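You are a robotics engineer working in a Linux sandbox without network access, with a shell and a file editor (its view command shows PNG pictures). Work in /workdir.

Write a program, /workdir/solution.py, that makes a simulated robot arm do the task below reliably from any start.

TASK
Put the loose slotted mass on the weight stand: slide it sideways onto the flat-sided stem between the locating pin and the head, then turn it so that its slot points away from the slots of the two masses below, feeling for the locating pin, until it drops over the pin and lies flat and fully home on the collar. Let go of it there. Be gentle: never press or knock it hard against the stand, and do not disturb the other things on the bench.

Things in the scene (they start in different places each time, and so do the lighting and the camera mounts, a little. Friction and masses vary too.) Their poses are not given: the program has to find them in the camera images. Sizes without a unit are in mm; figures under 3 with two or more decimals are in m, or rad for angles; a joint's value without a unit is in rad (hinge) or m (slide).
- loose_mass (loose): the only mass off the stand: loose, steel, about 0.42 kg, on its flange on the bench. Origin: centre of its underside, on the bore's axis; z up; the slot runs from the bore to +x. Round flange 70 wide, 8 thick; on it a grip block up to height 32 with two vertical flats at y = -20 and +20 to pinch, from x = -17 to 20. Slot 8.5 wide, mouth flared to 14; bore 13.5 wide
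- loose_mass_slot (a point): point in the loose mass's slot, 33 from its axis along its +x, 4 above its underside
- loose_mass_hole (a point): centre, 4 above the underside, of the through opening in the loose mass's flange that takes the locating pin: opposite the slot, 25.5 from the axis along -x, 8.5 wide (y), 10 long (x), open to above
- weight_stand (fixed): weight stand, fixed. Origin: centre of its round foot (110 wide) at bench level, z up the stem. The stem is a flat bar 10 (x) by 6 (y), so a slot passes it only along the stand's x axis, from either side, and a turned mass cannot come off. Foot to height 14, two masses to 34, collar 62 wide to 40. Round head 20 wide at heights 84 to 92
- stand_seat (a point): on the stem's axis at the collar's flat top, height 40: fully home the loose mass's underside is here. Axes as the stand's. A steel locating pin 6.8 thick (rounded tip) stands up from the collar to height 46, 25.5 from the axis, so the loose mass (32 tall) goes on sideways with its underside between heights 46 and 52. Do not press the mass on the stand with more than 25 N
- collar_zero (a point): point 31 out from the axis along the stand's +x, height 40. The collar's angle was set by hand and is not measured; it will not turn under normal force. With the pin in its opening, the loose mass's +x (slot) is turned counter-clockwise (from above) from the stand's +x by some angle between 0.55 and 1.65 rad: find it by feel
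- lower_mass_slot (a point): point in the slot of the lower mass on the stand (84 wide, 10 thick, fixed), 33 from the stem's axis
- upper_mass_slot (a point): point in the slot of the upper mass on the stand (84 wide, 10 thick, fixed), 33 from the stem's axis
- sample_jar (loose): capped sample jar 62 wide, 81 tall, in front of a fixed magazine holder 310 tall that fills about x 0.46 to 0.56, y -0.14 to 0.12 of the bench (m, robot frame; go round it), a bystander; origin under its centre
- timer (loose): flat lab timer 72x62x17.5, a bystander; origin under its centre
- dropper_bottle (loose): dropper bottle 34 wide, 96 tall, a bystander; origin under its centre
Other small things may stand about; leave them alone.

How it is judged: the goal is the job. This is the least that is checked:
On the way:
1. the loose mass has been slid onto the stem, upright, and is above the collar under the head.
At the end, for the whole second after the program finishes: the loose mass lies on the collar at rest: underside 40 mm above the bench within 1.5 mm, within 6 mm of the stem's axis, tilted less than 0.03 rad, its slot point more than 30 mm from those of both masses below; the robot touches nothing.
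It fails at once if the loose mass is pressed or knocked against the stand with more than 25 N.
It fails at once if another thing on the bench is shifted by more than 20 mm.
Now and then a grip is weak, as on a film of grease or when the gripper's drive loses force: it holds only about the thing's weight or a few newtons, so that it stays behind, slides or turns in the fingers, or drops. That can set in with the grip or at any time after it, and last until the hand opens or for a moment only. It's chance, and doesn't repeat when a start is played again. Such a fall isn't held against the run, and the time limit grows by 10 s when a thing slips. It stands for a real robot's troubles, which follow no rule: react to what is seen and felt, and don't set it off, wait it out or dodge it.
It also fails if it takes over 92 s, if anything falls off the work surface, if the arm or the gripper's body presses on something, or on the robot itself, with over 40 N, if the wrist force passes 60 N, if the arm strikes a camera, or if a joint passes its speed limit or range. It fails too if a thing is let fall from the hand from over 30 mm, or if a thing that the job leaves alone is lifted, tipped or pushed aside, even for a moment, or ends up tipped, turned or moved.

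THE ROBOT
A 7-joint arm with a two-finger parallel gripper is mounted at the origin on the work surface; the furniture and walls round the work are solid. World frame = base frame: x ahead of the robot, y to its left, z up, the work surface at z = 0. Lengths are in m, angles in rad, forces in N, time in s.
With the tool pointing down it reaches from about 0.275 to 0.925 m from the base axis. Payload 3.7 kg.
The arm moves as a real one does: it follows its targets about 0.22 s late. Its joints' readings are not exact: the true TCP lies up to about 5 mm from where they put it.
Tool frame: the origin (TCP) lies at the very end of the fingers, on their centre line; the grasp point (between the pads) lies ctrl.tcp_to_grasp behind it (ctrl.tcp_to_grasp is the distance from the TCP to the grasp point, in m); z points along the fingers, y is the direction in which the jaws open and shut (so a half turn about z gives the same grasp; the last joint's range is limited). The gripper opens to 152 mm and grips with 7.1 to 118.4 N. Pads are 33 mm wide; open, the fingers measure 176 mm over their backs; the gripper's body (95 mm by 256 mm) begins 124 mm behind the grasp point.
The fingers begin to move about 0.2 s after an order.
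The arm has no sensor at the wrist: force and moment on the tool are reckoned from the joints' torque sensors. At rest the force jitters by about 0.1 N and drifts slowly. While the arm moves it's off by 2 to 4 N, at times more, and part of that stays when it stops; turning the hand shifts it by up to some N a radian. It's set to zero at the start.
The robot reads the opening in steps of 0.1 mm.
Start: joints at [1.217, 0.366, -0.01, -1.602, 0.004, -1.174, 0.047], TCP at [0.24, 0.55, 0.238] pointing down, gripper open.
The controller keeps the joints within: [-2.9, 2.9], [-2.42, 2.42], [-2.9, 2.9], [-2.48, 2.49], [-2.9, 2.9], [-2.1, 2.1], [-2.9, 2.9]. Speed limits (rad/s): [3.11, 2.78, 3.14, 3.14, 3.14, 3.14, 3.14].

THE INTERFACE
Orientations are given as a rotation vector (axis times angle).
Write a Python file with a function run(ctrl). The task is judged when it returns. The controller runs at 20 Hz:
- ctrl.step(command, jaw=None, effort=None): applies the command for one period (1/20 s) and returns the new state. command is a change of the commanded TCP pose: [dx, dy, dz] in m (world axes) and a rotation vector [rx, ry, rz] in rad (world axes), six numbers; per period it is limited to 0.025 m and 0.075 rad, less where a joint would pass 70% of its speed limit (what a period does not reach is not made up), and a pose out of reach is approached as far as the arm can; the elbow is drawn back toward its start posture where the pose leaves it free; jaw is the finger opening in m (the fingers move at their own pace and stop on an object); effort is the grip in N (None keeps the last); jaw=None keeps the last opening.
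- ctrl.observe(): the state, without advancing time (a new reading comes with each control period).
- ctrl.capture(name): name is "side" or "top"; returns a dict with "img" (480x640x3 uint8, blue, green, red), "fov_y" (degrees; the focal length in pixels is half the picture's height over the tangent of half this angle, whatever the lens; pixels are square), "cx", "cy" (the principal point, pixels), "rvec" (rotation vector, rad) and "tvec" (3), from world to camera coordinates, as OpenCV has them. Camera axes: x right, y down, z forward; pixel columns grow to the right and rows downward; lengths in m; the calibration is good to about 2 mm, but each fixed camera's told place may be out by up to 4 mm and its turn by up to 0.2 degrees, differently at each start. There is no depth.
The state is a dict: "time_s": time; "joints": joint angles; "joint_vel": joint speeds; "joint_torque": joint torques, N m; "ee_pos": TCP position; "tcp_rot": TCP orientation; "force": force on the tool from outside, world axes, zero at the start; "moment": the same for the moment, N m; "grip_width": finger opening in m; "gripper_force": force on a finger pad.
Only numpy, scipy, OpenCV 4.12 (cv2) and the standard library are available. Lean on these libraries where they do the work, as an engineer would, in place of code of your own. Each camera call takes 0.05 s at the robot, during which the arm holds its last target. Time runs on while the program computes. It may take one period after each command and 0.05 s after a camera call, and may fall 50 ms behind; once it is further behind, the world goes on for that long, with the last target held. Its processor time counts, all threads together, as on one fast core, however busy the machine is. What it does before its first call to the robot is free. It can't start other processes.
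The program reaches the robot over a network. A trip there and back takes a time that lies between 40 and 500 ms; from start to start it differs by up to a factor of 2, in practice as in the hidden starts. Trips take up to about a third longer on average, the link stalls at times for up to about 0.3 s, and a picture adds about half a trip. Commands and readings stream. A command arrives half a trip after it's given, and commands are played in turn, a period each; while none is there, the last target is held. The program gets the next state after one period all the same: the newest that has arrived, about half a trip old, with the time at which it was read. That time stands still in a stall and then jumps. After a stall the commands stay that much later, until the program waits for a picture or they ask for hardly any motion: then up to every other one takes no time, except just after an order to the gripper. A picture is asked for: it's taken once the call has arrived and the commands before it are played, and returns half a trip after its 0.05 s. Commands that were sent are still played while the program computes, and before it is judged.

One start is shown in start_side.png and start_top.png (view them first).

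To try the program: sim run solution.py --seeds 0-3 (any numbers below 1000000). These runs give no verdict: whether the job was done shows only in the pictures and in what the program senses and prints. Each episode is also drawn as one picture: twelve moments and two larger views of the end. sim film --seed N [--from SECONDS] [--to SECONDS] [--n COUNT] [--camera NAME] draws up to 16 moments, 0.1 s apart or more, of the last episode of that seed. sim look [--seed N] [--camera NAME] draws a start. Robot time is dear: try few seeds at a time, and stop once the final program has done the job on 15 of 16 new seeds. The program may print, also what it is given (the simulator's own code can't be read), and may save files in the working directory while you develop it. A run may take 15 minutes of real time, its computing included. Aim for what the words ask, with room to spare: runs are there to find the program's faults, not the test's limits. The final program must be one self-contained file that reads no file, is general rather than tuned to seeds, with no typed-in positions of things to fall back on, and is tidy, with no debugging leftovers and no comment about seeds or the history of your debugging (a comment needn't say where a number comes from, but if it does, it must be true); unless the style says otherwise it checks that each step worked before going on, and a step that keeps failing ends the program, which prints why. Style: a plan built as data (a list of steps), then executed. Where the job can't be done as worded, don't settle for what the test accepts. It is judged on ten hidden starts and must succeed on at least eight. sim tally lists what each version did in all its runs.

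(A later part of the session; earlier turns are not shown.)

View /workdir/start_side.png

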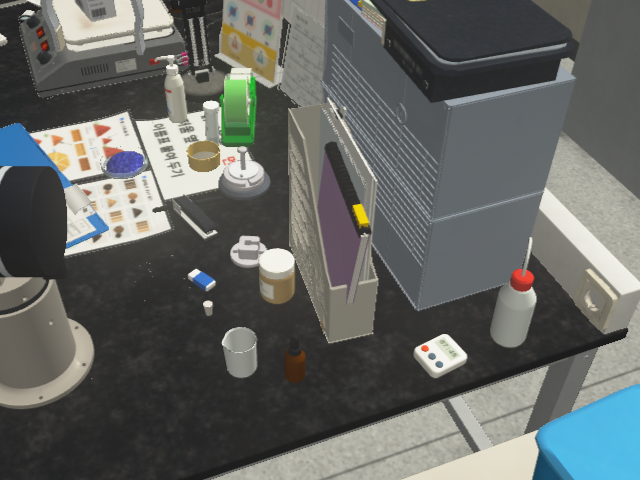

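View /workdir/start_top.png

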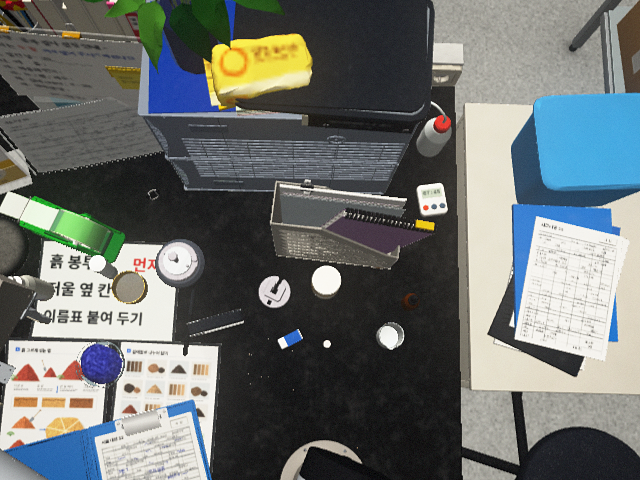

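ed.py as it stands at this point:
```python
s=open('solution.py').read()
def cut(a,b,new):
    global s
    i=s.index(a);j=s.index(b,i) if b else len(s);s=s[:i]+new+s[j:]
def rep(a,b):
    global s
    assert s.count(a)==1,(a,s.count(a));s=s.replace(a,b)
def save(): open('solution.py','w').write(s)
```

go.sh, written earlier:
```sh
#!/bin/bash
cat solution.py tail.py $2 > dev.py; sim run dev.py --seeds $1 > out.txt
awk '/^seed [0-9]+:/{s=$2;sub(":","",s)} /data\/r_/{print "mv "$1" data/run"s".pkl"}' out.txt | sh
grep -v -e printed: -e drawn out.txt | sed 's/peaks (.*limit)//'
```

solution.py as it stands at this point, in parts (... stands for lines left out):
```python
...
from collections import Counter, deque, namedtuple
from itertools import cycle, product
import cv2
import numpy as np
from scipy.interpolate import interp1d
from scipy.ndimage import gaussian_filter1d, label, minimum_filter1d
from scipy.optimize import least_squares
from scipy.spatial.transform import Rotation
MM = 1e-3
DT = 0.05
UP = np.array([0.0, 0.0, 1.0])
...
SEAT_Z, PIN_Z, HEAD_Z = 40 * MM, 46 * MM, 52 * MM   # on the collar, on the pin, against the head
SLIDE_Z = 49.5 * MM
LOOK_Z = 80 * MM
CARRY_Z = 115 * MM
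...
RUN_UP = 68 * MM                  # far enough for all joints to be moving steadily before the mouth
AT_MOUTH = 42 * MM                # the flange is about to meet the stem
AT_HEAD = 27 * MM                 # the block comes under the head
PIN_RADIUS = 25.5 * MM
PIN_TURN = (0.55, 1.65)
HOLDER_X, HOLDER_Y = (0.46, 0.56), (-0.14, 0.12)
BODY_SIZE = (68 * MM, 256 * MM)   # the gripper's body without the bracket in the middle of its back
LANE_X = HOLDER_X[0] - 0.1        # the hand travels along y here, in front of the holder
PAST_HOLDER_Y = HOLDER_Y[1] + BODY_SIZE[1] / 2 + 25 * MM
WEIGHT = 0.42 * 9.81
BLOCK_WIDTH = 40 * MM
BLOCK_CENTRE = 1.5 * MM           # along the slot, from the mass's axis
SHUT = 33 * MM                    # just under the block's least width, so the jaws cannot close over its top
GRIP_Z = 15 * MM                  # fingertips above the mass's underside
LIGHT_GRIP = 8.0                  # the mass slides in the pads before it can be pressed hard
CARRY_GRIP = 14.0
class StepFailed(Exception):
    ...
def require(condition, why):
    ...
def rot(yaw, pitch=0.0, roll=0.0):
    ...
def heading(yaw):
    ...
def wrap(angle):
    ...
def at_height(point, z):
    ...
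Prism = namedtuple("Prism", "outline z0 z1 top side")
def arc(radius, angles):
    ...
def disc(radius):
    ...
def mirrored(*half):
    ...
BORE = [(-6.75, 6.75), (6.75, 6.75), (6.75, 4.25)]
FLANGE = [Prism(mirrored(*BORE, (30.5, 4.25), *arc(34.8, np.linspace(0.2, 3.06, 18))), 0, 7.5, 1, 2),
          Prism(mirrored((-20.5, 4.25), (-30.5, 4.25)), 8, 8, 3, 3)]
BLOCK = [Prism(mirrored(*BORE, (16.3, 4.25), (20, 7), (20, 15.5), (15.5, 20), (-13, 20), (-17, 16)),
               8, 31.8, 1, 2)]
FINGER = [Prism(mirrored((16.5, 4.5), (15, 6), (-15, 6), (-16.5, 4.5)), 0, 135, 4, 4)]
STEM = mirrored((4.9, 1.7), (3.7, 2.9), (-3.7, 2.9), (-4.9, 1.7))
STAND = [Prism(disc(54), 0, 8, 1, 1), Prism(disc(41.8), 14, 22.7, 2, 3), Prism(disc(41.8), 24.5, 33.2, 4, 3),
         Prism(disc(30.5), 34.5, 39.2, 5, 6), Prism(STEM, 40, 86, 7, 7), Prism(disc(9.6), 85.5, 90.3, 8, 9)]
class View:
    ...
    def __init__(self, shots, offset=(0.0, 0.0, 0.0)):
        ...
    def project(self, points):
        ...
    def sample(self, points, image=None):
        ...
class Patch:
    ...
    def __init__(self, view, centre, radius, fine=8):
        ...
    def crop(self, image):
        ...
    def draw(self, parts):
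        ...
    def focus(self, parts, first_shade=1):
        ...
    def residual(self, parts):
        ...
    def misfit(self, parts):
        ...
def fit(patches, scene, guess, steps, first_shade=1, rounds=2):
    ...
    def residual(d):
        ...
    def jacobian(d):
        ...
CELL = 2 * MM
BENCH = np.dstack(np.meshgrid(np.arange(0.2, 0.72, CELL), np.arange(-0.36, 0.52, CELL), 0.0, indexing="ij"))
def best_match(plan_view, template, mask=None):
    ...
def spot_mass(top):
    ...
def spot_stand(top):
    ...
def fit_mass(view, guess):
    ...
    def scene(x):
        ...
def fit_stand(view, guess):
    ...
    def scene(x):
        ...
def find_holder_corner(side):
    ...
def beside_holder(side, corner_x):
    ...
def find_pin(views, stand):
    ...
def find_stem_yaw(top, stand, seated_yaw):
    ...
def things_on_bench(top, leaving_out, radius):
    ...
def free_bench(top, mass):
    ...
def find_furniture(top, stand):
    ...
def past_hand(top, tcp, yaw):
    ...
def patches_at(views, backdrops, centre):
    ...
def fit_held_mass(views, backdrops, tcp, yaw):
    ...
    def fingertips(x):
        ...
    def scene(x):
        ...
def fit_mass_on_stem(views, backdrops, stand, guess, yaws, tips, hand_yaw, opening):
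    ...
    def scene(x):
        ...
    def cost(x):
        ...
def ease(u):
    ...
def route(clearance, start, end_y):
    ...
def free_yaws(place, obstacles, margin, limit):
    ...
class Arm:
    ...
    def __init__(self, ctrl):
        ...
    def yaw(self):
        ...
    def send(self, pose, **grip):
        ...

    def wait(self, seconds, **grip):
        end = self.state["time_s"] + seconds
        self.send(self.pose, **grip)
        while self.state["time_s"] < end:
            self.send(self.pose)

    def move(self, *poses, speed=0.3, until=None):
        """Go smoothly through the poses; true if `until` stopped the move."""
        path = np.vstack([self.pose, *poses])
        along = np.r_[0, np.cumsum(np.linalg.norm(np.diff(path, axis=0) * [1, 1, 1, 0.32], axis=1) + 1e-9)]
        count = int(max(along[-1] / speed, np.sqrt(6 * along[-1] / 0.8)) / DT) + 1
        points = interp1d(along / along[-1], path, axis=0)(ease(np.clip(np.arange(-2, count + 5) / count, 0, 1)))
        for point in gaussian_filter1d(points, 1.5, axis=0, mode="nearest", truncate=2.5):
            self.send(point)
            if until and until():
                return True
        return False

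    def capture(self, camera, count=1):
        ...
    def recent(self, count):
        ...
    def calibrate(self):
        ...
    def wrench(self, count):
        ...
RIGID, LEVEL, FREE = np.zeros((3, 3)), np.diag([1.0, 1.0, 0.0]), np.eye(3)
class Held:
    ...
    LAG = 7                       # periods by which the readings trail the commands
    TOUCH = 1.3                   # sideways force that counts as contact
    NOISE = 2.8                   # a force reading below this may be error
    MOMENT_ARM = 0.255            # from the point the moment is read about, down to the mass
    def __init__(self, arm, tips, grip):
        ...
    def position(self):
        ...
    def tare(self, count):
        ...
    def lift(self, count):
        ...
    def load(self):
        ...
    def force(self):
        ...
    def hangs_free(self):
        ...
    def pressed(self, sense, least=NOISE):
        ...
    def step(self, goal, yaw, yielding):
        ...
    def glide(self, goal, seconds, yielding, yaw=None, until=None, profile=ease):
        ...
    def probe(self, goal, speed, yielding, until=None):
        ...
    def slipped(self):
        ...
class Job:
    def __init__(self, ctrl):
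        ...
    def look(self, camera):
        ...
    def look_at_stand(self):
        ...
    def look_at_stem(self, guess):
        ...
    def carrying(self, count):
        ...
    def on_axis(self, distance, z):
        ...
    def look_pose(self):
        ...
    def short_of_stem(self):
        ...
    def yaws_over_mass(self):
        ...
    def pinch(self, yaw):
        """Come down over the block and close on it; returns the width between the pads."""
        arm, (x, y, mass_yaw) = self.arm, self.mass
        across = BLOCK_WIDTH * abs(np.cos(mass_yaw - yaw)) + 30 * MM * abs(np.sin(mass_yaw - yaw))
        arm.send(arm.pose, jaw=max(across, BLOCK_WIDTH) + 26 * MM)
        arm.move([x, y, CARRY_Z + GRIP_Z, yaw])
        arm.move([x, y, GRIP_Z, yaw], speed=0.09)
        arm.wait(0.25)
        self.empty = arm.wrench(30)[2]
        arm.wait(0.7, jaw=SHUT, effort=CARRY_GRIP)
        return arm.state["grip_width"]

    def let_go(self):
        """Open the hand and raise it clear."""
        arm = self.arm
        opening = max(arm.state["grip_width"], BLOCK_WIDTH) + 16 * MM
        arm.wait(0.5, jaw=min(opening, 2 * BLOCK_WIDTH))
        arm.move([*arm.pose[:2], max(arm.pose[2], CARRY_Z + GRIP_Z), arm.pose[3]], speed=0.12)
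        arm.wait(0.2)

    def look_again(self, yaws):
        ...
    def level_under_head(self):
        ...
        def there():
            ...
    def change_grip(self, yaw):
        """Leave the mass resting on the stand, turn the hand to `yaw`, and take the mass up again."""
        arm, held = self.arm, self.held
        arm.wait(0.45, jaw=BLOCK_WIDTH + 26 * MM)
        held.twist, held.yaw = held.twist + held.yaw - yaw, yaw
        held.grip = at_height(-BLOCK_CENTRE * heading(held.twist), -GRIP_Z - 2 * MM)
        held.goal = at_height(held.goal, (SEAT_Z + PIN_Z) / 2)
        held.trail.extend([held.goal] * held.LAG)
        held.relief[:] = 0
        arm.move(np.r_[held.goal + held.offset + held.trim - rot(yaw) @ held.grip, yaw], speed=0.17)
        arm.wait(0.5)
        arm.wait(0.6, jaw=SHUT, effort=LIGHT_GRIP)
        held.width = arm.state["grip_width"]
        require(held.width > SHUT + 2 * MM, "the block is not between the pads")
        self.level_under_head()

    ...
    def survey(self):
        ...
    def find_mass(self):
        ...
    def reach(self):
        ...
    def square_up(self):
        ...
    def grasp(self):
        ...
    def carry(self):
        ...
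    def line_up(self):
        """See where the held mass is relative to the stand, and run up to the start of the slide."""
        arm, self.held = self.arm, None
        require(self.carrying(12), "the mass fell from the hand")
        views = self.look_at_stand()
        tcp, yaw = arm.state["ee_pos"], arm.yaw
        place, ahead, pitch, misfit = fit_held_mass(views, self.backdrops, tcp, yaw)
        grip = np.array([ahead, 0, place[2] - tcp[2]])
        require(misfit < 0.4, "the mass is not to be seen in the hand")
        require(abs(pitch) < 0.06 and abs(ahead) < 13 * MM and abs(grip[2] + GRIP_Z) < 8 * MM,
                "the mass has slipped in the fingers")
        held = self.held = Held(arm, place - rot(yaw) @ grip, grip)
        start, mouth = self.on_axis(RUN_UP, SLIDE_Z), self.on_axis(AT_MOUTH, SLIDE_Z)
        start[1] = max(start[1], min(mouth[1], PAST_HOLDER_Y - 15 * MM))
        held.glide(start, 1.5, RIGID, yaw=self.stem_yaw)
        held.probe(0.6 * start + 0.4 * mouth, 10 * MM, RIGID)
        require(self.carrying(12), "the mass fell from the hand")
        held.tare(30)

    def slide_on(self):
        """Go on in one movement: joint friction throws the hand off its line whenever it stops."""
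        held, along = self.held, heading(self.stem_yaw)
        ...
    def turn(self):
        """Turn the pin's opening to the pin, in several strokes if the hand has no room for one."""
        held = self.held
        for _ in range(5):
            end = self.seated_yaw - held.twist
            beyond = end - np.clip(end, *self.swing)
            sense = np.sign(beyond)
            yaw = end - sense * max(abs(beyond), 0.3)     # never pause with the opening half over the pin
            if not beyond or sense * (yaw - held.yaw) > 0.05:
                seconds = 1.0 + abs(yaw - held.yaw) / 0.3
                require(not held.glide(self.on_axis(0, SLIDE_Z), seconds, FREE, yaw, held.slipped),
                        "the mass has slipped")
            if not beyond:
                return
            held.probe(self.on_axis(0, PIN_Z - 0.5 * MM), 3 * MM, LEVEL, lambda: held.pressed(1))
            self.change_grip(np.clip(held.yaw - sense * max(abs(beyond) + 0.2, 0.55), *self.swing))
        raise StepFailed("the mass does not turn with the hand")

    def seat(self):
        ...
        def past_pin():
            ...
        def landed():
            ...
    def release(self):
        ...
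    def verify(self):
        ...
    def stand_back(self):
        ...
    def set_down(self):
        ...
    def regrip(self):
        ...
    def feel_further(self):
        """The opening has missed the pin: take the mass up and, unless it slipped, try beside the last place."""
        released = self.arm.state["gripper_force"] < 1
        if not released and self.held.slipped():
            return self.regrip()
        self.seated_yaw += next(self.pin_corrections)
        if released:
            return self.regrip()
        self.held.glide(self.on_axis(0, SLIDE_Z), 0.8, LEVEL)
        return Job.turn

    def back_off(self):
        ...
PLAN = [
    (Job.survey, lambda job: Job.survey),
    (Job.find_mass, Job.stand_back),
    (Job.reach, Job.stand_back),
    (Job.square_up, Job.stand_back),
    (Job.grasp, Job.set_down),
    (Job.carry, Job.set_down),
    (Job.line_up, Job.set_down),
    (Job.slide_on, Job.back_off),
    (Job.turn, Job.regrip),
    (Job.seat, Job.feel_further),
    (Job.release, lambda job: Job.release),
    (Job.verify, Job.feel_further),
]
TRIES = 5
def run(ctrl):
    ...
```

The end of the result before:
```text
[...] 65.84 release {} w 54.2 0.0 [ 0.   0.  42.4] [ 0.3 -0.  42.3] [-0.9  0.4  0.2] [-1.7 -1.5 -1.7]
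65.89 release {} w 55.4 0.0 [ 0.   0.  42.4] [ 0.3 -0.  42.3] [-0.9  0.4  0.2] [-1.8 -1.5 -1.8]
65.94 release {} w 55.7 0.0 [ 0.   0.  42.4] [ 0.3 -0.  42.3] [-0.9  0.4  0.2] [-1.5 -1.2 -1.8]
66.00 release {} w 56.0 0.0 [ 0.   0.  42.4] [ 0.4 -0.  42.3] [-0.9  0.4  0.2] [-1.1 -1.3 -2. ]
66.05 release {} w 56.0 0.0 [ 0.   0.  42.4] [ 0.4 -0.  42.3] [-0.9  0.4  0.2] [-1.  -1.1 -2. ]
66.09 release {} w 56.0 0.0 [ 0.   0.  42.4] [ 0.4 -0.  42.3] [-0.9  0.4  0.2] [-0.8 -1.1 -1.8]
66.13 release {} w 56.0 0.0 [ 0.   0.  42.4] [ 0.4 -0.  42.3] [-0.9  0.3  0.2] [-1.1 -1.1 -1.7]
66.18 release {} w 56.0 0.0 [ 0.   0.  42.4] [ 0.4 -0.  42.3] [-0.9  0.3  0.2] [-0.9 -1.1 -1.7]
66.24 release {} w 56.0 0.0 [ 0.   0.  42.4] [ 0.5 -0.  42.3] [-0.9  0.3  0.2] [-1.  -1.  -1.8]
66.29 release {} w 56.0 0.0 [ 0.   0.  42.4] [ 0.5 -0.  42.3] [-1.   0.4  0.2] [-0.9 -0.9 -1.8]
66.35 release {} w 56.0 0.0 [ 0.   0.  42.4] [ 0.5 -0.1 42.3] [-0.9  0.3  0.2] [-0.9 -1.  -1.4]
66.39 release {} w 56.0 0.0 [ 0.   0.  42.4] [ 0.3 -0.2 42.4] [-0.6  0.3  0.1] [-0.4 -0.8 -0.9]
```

```bash
cd /workdir && cp solution.py v5.py && python3 - <<'E'
from ed import *
rep('''    def move(self, *poses, speed=0.3, until=None):''','''    def set_jaws(self, opening, effort=None):
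        """Work the fingers until they are at the opening or stand still on something; returns their width."""
        began = self.state["time_s"]
        self.wait(0.4, jaw=opening, effort=effort)
        while self.state["time_s"] < began + 1.5:
            width = self.state["grip_width"]
            stopped = abs(width - self.readings[-3]["grip_width"]) < 0.3 * MM
            if abs(width - opening) < 3 * MM or (stopped and width > opening and self.state["gripper_force"] > 1):
                break
            self.send(self.pose)
        return self.state["grip_width"]

    def move(self, *poses, speed=0.3, until=None):''')
rep('''        arm.wait(0.7, jaw=SHUT, effort=CARRY_GRIP)
        return arm.state["grip_width"]
''','''        return arm.set_jaws(SHUT, CARRY_GRIP)
''')
rep('''        arm.wait(0.5, jaw=min(opening, 2 * BLOCK_WIDTH))
''','''        arm.set_jaws(min(opening, 2 * BLOCK_WIDTH))
''')
rep('''        arm.wait(0.45, jaw=BLOCK_WIDTH + 26 * MM)
''','''        arm.set_jaws(BLOCK_WIDTH + 26 * MM)
''')
rep('''        arm.wait(0.6, jaw=SHUT, effort=LIGHT_GRIP)
        held.width = arm.state["grip_width"]
''','''        held.width = arm.set_jaws(SHUT, LIGHT_GRIP)
''')
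rep("abs(width - opening) < 3 * MM or","abs(width - opening) < 1.5 * MM or")
rep('''        released = self.arm.state["gripper_force"] < 1
        if not released and self.held.slipped():
            return self.regrip()
        self.seated_yaw += next(self.pin_corrections)
        if released:
            return self.regrip()
        self.held.glide(self.on_axis(0, SLIDE_Z), 0.8, LEVEL)
        return Job.turn
''','''        held = self.held
        if self.arm.state["gripper_force"] < 1:
            self.change_grip(held.yaw)
        else:
            held.glide(self.on_axis(0, SLIDE_Z), 0.8, RIGID)
            held.glide(held.goal, 0.6, LEVEL)
            if held.slipped():
                return self.regrip()
        self.seated_yaw += next(self.pin_corrections)
        return Job.turn
''')
save()
E
cat > inj3.py <<'E'

_sv=Job.survey
def survey(self):
    _sv(self); self._true=self.seated_yaw; self.seated_yaw-=0.2; self.pin_corrections=cycle((0.2,0.1,-0.2))
_i=[i for i,p in enumerate(PLAN) if p[0] is _sv][0]; PLAN[_i]=(survey,PLAN[_i][1]); Job.survey=survey
_se=Job.seat
def seat(self):
    if not getattr(self,'_done',0):
        self._done=1
        try:_se(self)
        except StepFailed as e: print('ignored',e)
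    else:_se(self)
_i=[i for i,p in enumerate(PLAN) if p[0] is _se][0]; PLAN[_i]=(seat,PLAN[_i][1]); Job.seat=seat
E
./go.sh 2 inj1.py; ./go.sh 3 inj3.py
```

```text
seed 2: ran (58.85 s, 2.48 s of it while the program computed)
  : {'wrist_N': 18.47, 'joint_speed': 0.25}
      held: mass-tcp [  1.43  10.15 -15.79] ahead -3.9 pitch -0.005 misfit 0.12
    seat failed at 42.6 s: the mass does not drop over the pin
    seat failed at 48.1 s: the mass does not drop over the pin
      on stem [ 0.52  2.07 41.02] guess [ 0.  0. 41.] yaw 0.74 reckoned 0.84 misfit 0.18 width 56.0 hand 0.84
    The mass is seated on the collar.
    data/r_235512.pkl stand [481.73 278.81] yaw -0.25 seat 0.84 swing [-2.1  2.1] wall 0.632 pivot [-0.42 65.29 -9.67]
    reach 5.2; square_up 11.8; grasp 18.6; carry 21.4; line_up 24.7; slide_on 35.0 Fxy 0.9 Fz -3.0..0.1 end [-0.37  0.1  49.5 ] doff [0. 0. 0.]
    turn 40.2 Fxy 4.3 Fz -0.2..0.2 end [ 0.41 -0.31 49.56] doff [0. 0. 0.]
    seat 42.6 Fxy 8.0 Fz 0.0..7.5 end [ 0.76  0.24 44.69] doff [-0.17  0.25  0.  ]
    feel_further 44.1 Fxy 3.4 Fz 0.1..8.4 end [ 0.16 -0.24 48.84] doff [0. 0. 0.]
    turn 45.5 Fxy 2.0 Fz -0.3..0.1 end [-0.34  2.66 49.44] doff [0. 0. 0.]
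    seat 48.1 Fxy 11.1 Fz -0.4..9.5 end [-1.34  1.54 44.05] doff [0. 0. 0.]
    feel_further 49.5 Fxy 9.4 Fz -1.2..13.0 end [-1.83 -1.54 43.07] doff [0.19 0.34 0.  ]
    turn 51.2 Fxy 6.3 Fz -1.4..0.9 end [ 0.3  -0.12 50.24] doff [0. 0. 0.]
    seat 53.7 Fxy 11.9 Fz -0.5..6.3 end [-2.03 -2.13 42.99] doff [-0.37 -0.32  0.  ]
    release 56.7 Fxy 3.7 Fz 0.2..6.3 end [ -0.28   9.47 144.38] doff [0. 0. 0.]
1 run
seed 3: ran (65.03 s, 3.23 s of it while the program computed)
  : {'wrist_N': 22.82, 'joint_speed': 0.39}
      held: mass-tcp [ -2.96  -1.48 -15.78] ahead -6.8 pitch 0.010 misfit 0.12
    ignored the mass does not drop over the pin
      on stem [-0.03  0.24 44.88] guess [ 0.  0. 41.] yaw 0.96 reckoned 0.97 misfit 0.20 width 56.0 hand 0.97
    verify failed at 46.6 s: the mass is not home on the collar
      on stem [ 1.46  1.67 52.  ] guess [ 1.55  0.58 52.01] yaw 0.94 reckoned 0.97 misfit 0.16 width 40.0 hand 0.97
      on stem [-1.34 -0.1  39.68] guess [ 0.  0. 41.] yaw 1.20 reckoned 1.17 misfit 0.11 width 56.0 hand 1.20
    The mass is seated on the collar.
    data/r_584086.pkl stand [460.03 264.87] yaw 0.23 seat 1.17 swing [-2.1  2.1] wall 0.628 pivot [36.09 12.52 75.3 ]
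    reach 6.2; square_up 12.3; grasp 18.7; carry 23.5; line_up 26.9; slide_on 37.1 Fxy 9.9 Fz -2.1..2.0 end [-0.89 -0.26 49.49] doff [-0.05  0.21  0.  ]
    turn 40.6 Fxy 8.3 Fz -0.0..5.3 end [ 0.46 -0.05 49.57] doff [0. 0. 0.]
    seat 43.3 Fxy 3.5 Fz -0.0..8.3 end [ 0.62 -0.23 43.54] doff [0.08 1.1  0.  ]
    release 46.2 Fxy 3.3 Fz 0.1..10.5 end [  0.56   9.65 144.51] doff [0. 0. 0.]
    change_grip 52.9 Fxy 8.1 Fz -9.4..5.1 end [ 1.55  0.58 52.01] doff [0. 0. 0.]
    turn 55.8 Fxy 10.9 Fz -9.6..4.8 end [ 1.46 -0.28 49.43] doff [-0.13  0.13  0.  ]
    seat 60.0 Fxy 5.9 Fz -0.6..6.7 end [-1.48 -0.12 40.57] doff [-0.14  0.03  0.  ]
    release 62.9 Fxy 5.6 Fz 0.1..14.6 end [  0.88   8.32 140.81] doff [0. 0. 0.]
1 run
```

```bash
cd /workdir && cat os_.py; cat sh.py; python3 sh.py 2:56:60 3:46:47.5 3:62:66
```

View /workdir/pics/b.png

```text
from solution import *
import pickle,sys,time
np.set_printoptions(suppress=True,precision=2,linewidth=200);rng=np.random.default_rng(0)
for n in sys.argv[1:]:
    L,S,I=pickle.load(open(f'data/run{n}.pkl','rb'));bg=View(S[0][2]),View(S[1][2]);vis=beside_holder(bg[1],find_holder_corner(bg[1]));off=[l['off'] for l in L if l['off'] is not None][0]
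    for t,c,sh,s in S:
        v=View(sh,I['offsets'][c])
        if c=='top': top=v;b=s['ee_pos']
        elif t=='change_grip':
            top.eye+=s['ee_pos']-b;v.visible=vis;R=Rotation.from_rotvec(s['tcp_rot']).as_matrix();y=np.arctan2(R[1,0],R[0,0]);l=[l for l in L if l['s']['time_s']<s['time_s']][-1];t0=time.time()
            o=[fit_mass_on_stem((top,v),bg,I['stand'],l['pos']+rng.normal(size=3)*.0012*(k>0),y+np.arange(-7,20)*np.pi/26,s['ee_pos']-off,y,s['grip_width']) for k in range(4)]
            print(n,round(s['time_s'],1),*[np.r_[(r[0]-I['stand'])*1e3,r[1]] for r in o],round((time.time()-t0)/4,2))
from solution import *
import pickle,sys
o=[]
for a in sys.argv[1:]:
    n,t0,t1=map(int,a.split(':'));L,S,I=pickle.load(open(f'data/run{n}.pkl','rb'))
    for t,c,sh,s in S:
        if t0<s['time_s']<t1:
            im=cv2.resize(Patch(View(sh),I['stand']+[-.04,0,.04],48).crop(sh[0]['img']),(480,480),interpolation=cv2.INTER_CUBIC);cv2.putText(im,f"{n} {t} {s['time_s']:.1f}",(5,20),0,.7,(0,0,255),2);o.append(im)
o+=[o[0]*0]*(-len(o)%4);cv2.imwrite('pics/b.png',np.vstack([np.hstack(o[i:i+4]) for i in range(0,len(o),4)]))
Traceback (most recent call last):
  File "/workdir/sh.py", line 5, in <module>
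    n,t0,t1=map(int,a.split(':'));L,S,I=pickle.load(open(f'data/run{n}.pkl','rb'))
    ^^^^^^^
ValueError: invalid literal for int() with base 10: '47.5'
```

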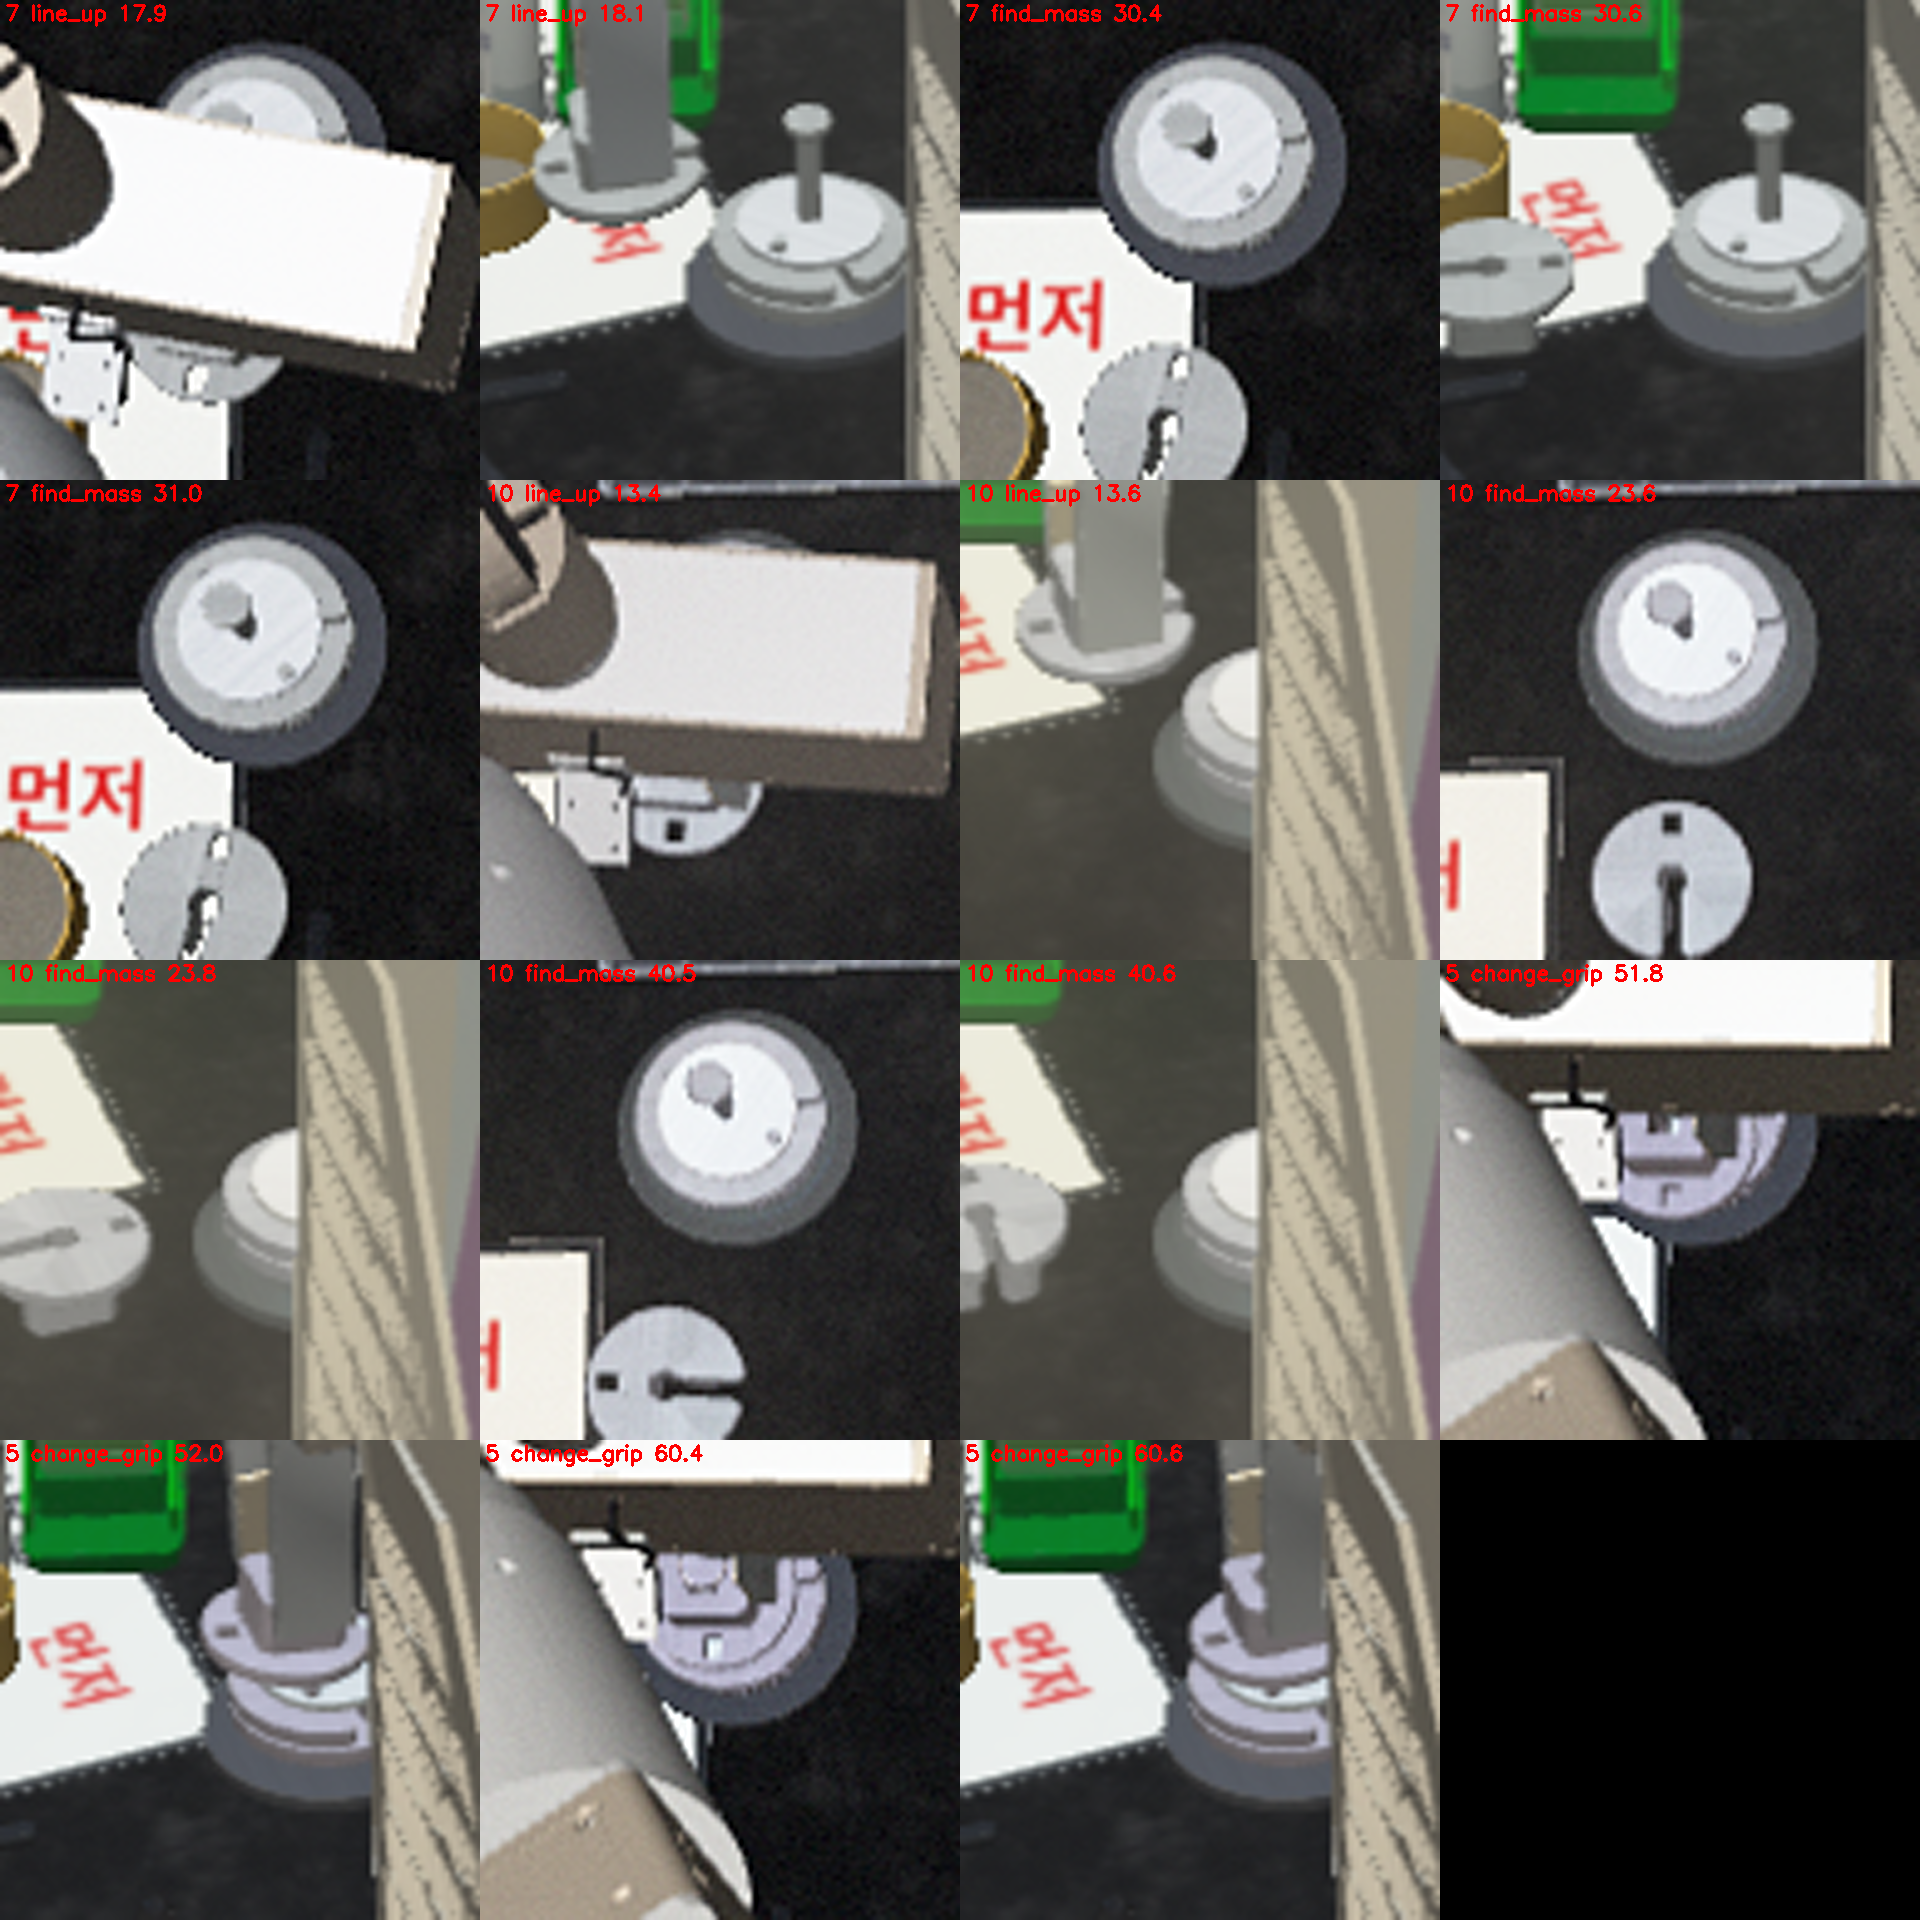

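```bash
cd /workdir && python3 sh.py 2:56:60 3:46:48 3:62:66; cat > vf.py <<'E'
from solution import *
import pickle,sys,time
np.set_printoptions(suppress=True,precision=2,linewidth=200)
for n in sys.argv[1:]:
    L,S,I=pickle.load(open(f'data/run{n}.pkl','rb'));bg=View(S[0][2]),View(S[1][2]);vis=beside_holder(bg[1],find_holder_corner(bg[1]));off=[l['off'] for l in L if l['off'] is not None][-1]
    for t,c,sh,s in S:
        v=View(sh,I['offsets'][c])
        if c=='top': top=v
        elif t=='verify':
            v.visible=vis;R=Rotation.from_rotvec(s['tcp_rot']).as_matrix();y=np.arctan2(R[1,0],R[0,0]);t0=time.time()
            ys=y+np.arange(-7,20)*np.pi/26; ys=ys[np.argsort(abs(ys-I['seat']))]
            o=[fit_mass_on_stem((top,v),bg,I['stand'],I['stand']+[0,0,z*1e-3],ys,s['ee_pos']-off,y,s['grip_width']) for z in (39,40,41,43)]
            print(n,round(s['time_s'],1),*[np.r_[(r[0]-I['stand'])*1e3,r[1],r[2]] for r in o],round((time.time()-t0)/4,2), 'topvis %.2f'%Patch(top,I['stand']+[0,0,.05],16).mask.mean())
E
python3 vf.py 2 3 5 7 10 13 14 15
```

View /workdir/pics/b.png

```text
2 57.1 [ 0.96  3.96 39.18  0.75  0.19] [ 0.33  1.35 41.6   0.75  0.19] [ 0.52  2.07 41.02  0.74  0.18] [ 0.12  0.63 42.23  0.74  0.19] 0.31 topvis 0.15
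3 46.6 [ 0.07  0.33 44.78  0.96  0.21] [-0.13 -0.11 45.18  0.96  0.2 ] [ 0.01  0.2  44.91  0.96  0.2 ] [-0.08 -0.06 45.16  0.96  0.2 ] 0.35 topvis 0.22
3 63.2 [-1.32 -0.03 39.63  1.2   0.11] [-1.35 -0.04 39.66  1.2   0.11] [-1.34 -0.1  39.68  1.2   0.11] [-1.34 -0.11 39.69  1.2   0.11] 0.32 topvis 0.51
5 52.3 [ 0.19 -0.5  40.02  0.93  0.12] [ 0.26 -0.46 39.85  0.93  0.12] [ 0.26 -0.49 39.87  0.93  0.12] [ 0.22 -0.51 39.9   0.92  0.12] 0.3 topvis 0.97
7 53.9 [ 0.36  0.28 39.95  0.68  0.11] [ 0.38  0.27 39.97  0.68  0.11] [ 0.36  0.28 39.95  0.68  0.11] [ 0.37  0.31 39.95  0.68  0.11] 0.3 topvis 0.98
10 58.1 [-0.97  0.95 40.24  1.08  0.07] [-0.98  0.97 40.23  1.08  0.08] [-0.98  1.02 40.17  1.08  0.08] [-0.99  0.94 40.27  1.08  0.06] 0.34 topvis 0.83
13 49.7 [ 0.35 -1.06 39.73  0.5   0.09] [ 0.33 -1.17 39.84  0.5   0.09] [ 0.35 -1.1  39.8   0.51  0.09] [ 0.35 -1.16 39.84  0.51  0.09] 0.35 topvis 0.94
14 70.2 [-1.14  1.1  39.85  1.67  0.11] [-1.14  1.13 39.94  1.68  0.12] [-1.15  1.14 39.9   1.68  0.1 ] [-1.14  1.14 39.94  1.68  0.09] 0.29 topvis 1.00
15 62.0 [-0.04 -0.78 40.1   0.88  0.1 ] [-0.02 -0.67 39.96  0.89  0.11] [-0.02 -0.74 40.06  0.88  0.11] [ 0.01 -0.72 40.01  0.88  0.11] 0.3 topvis 0.82
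```

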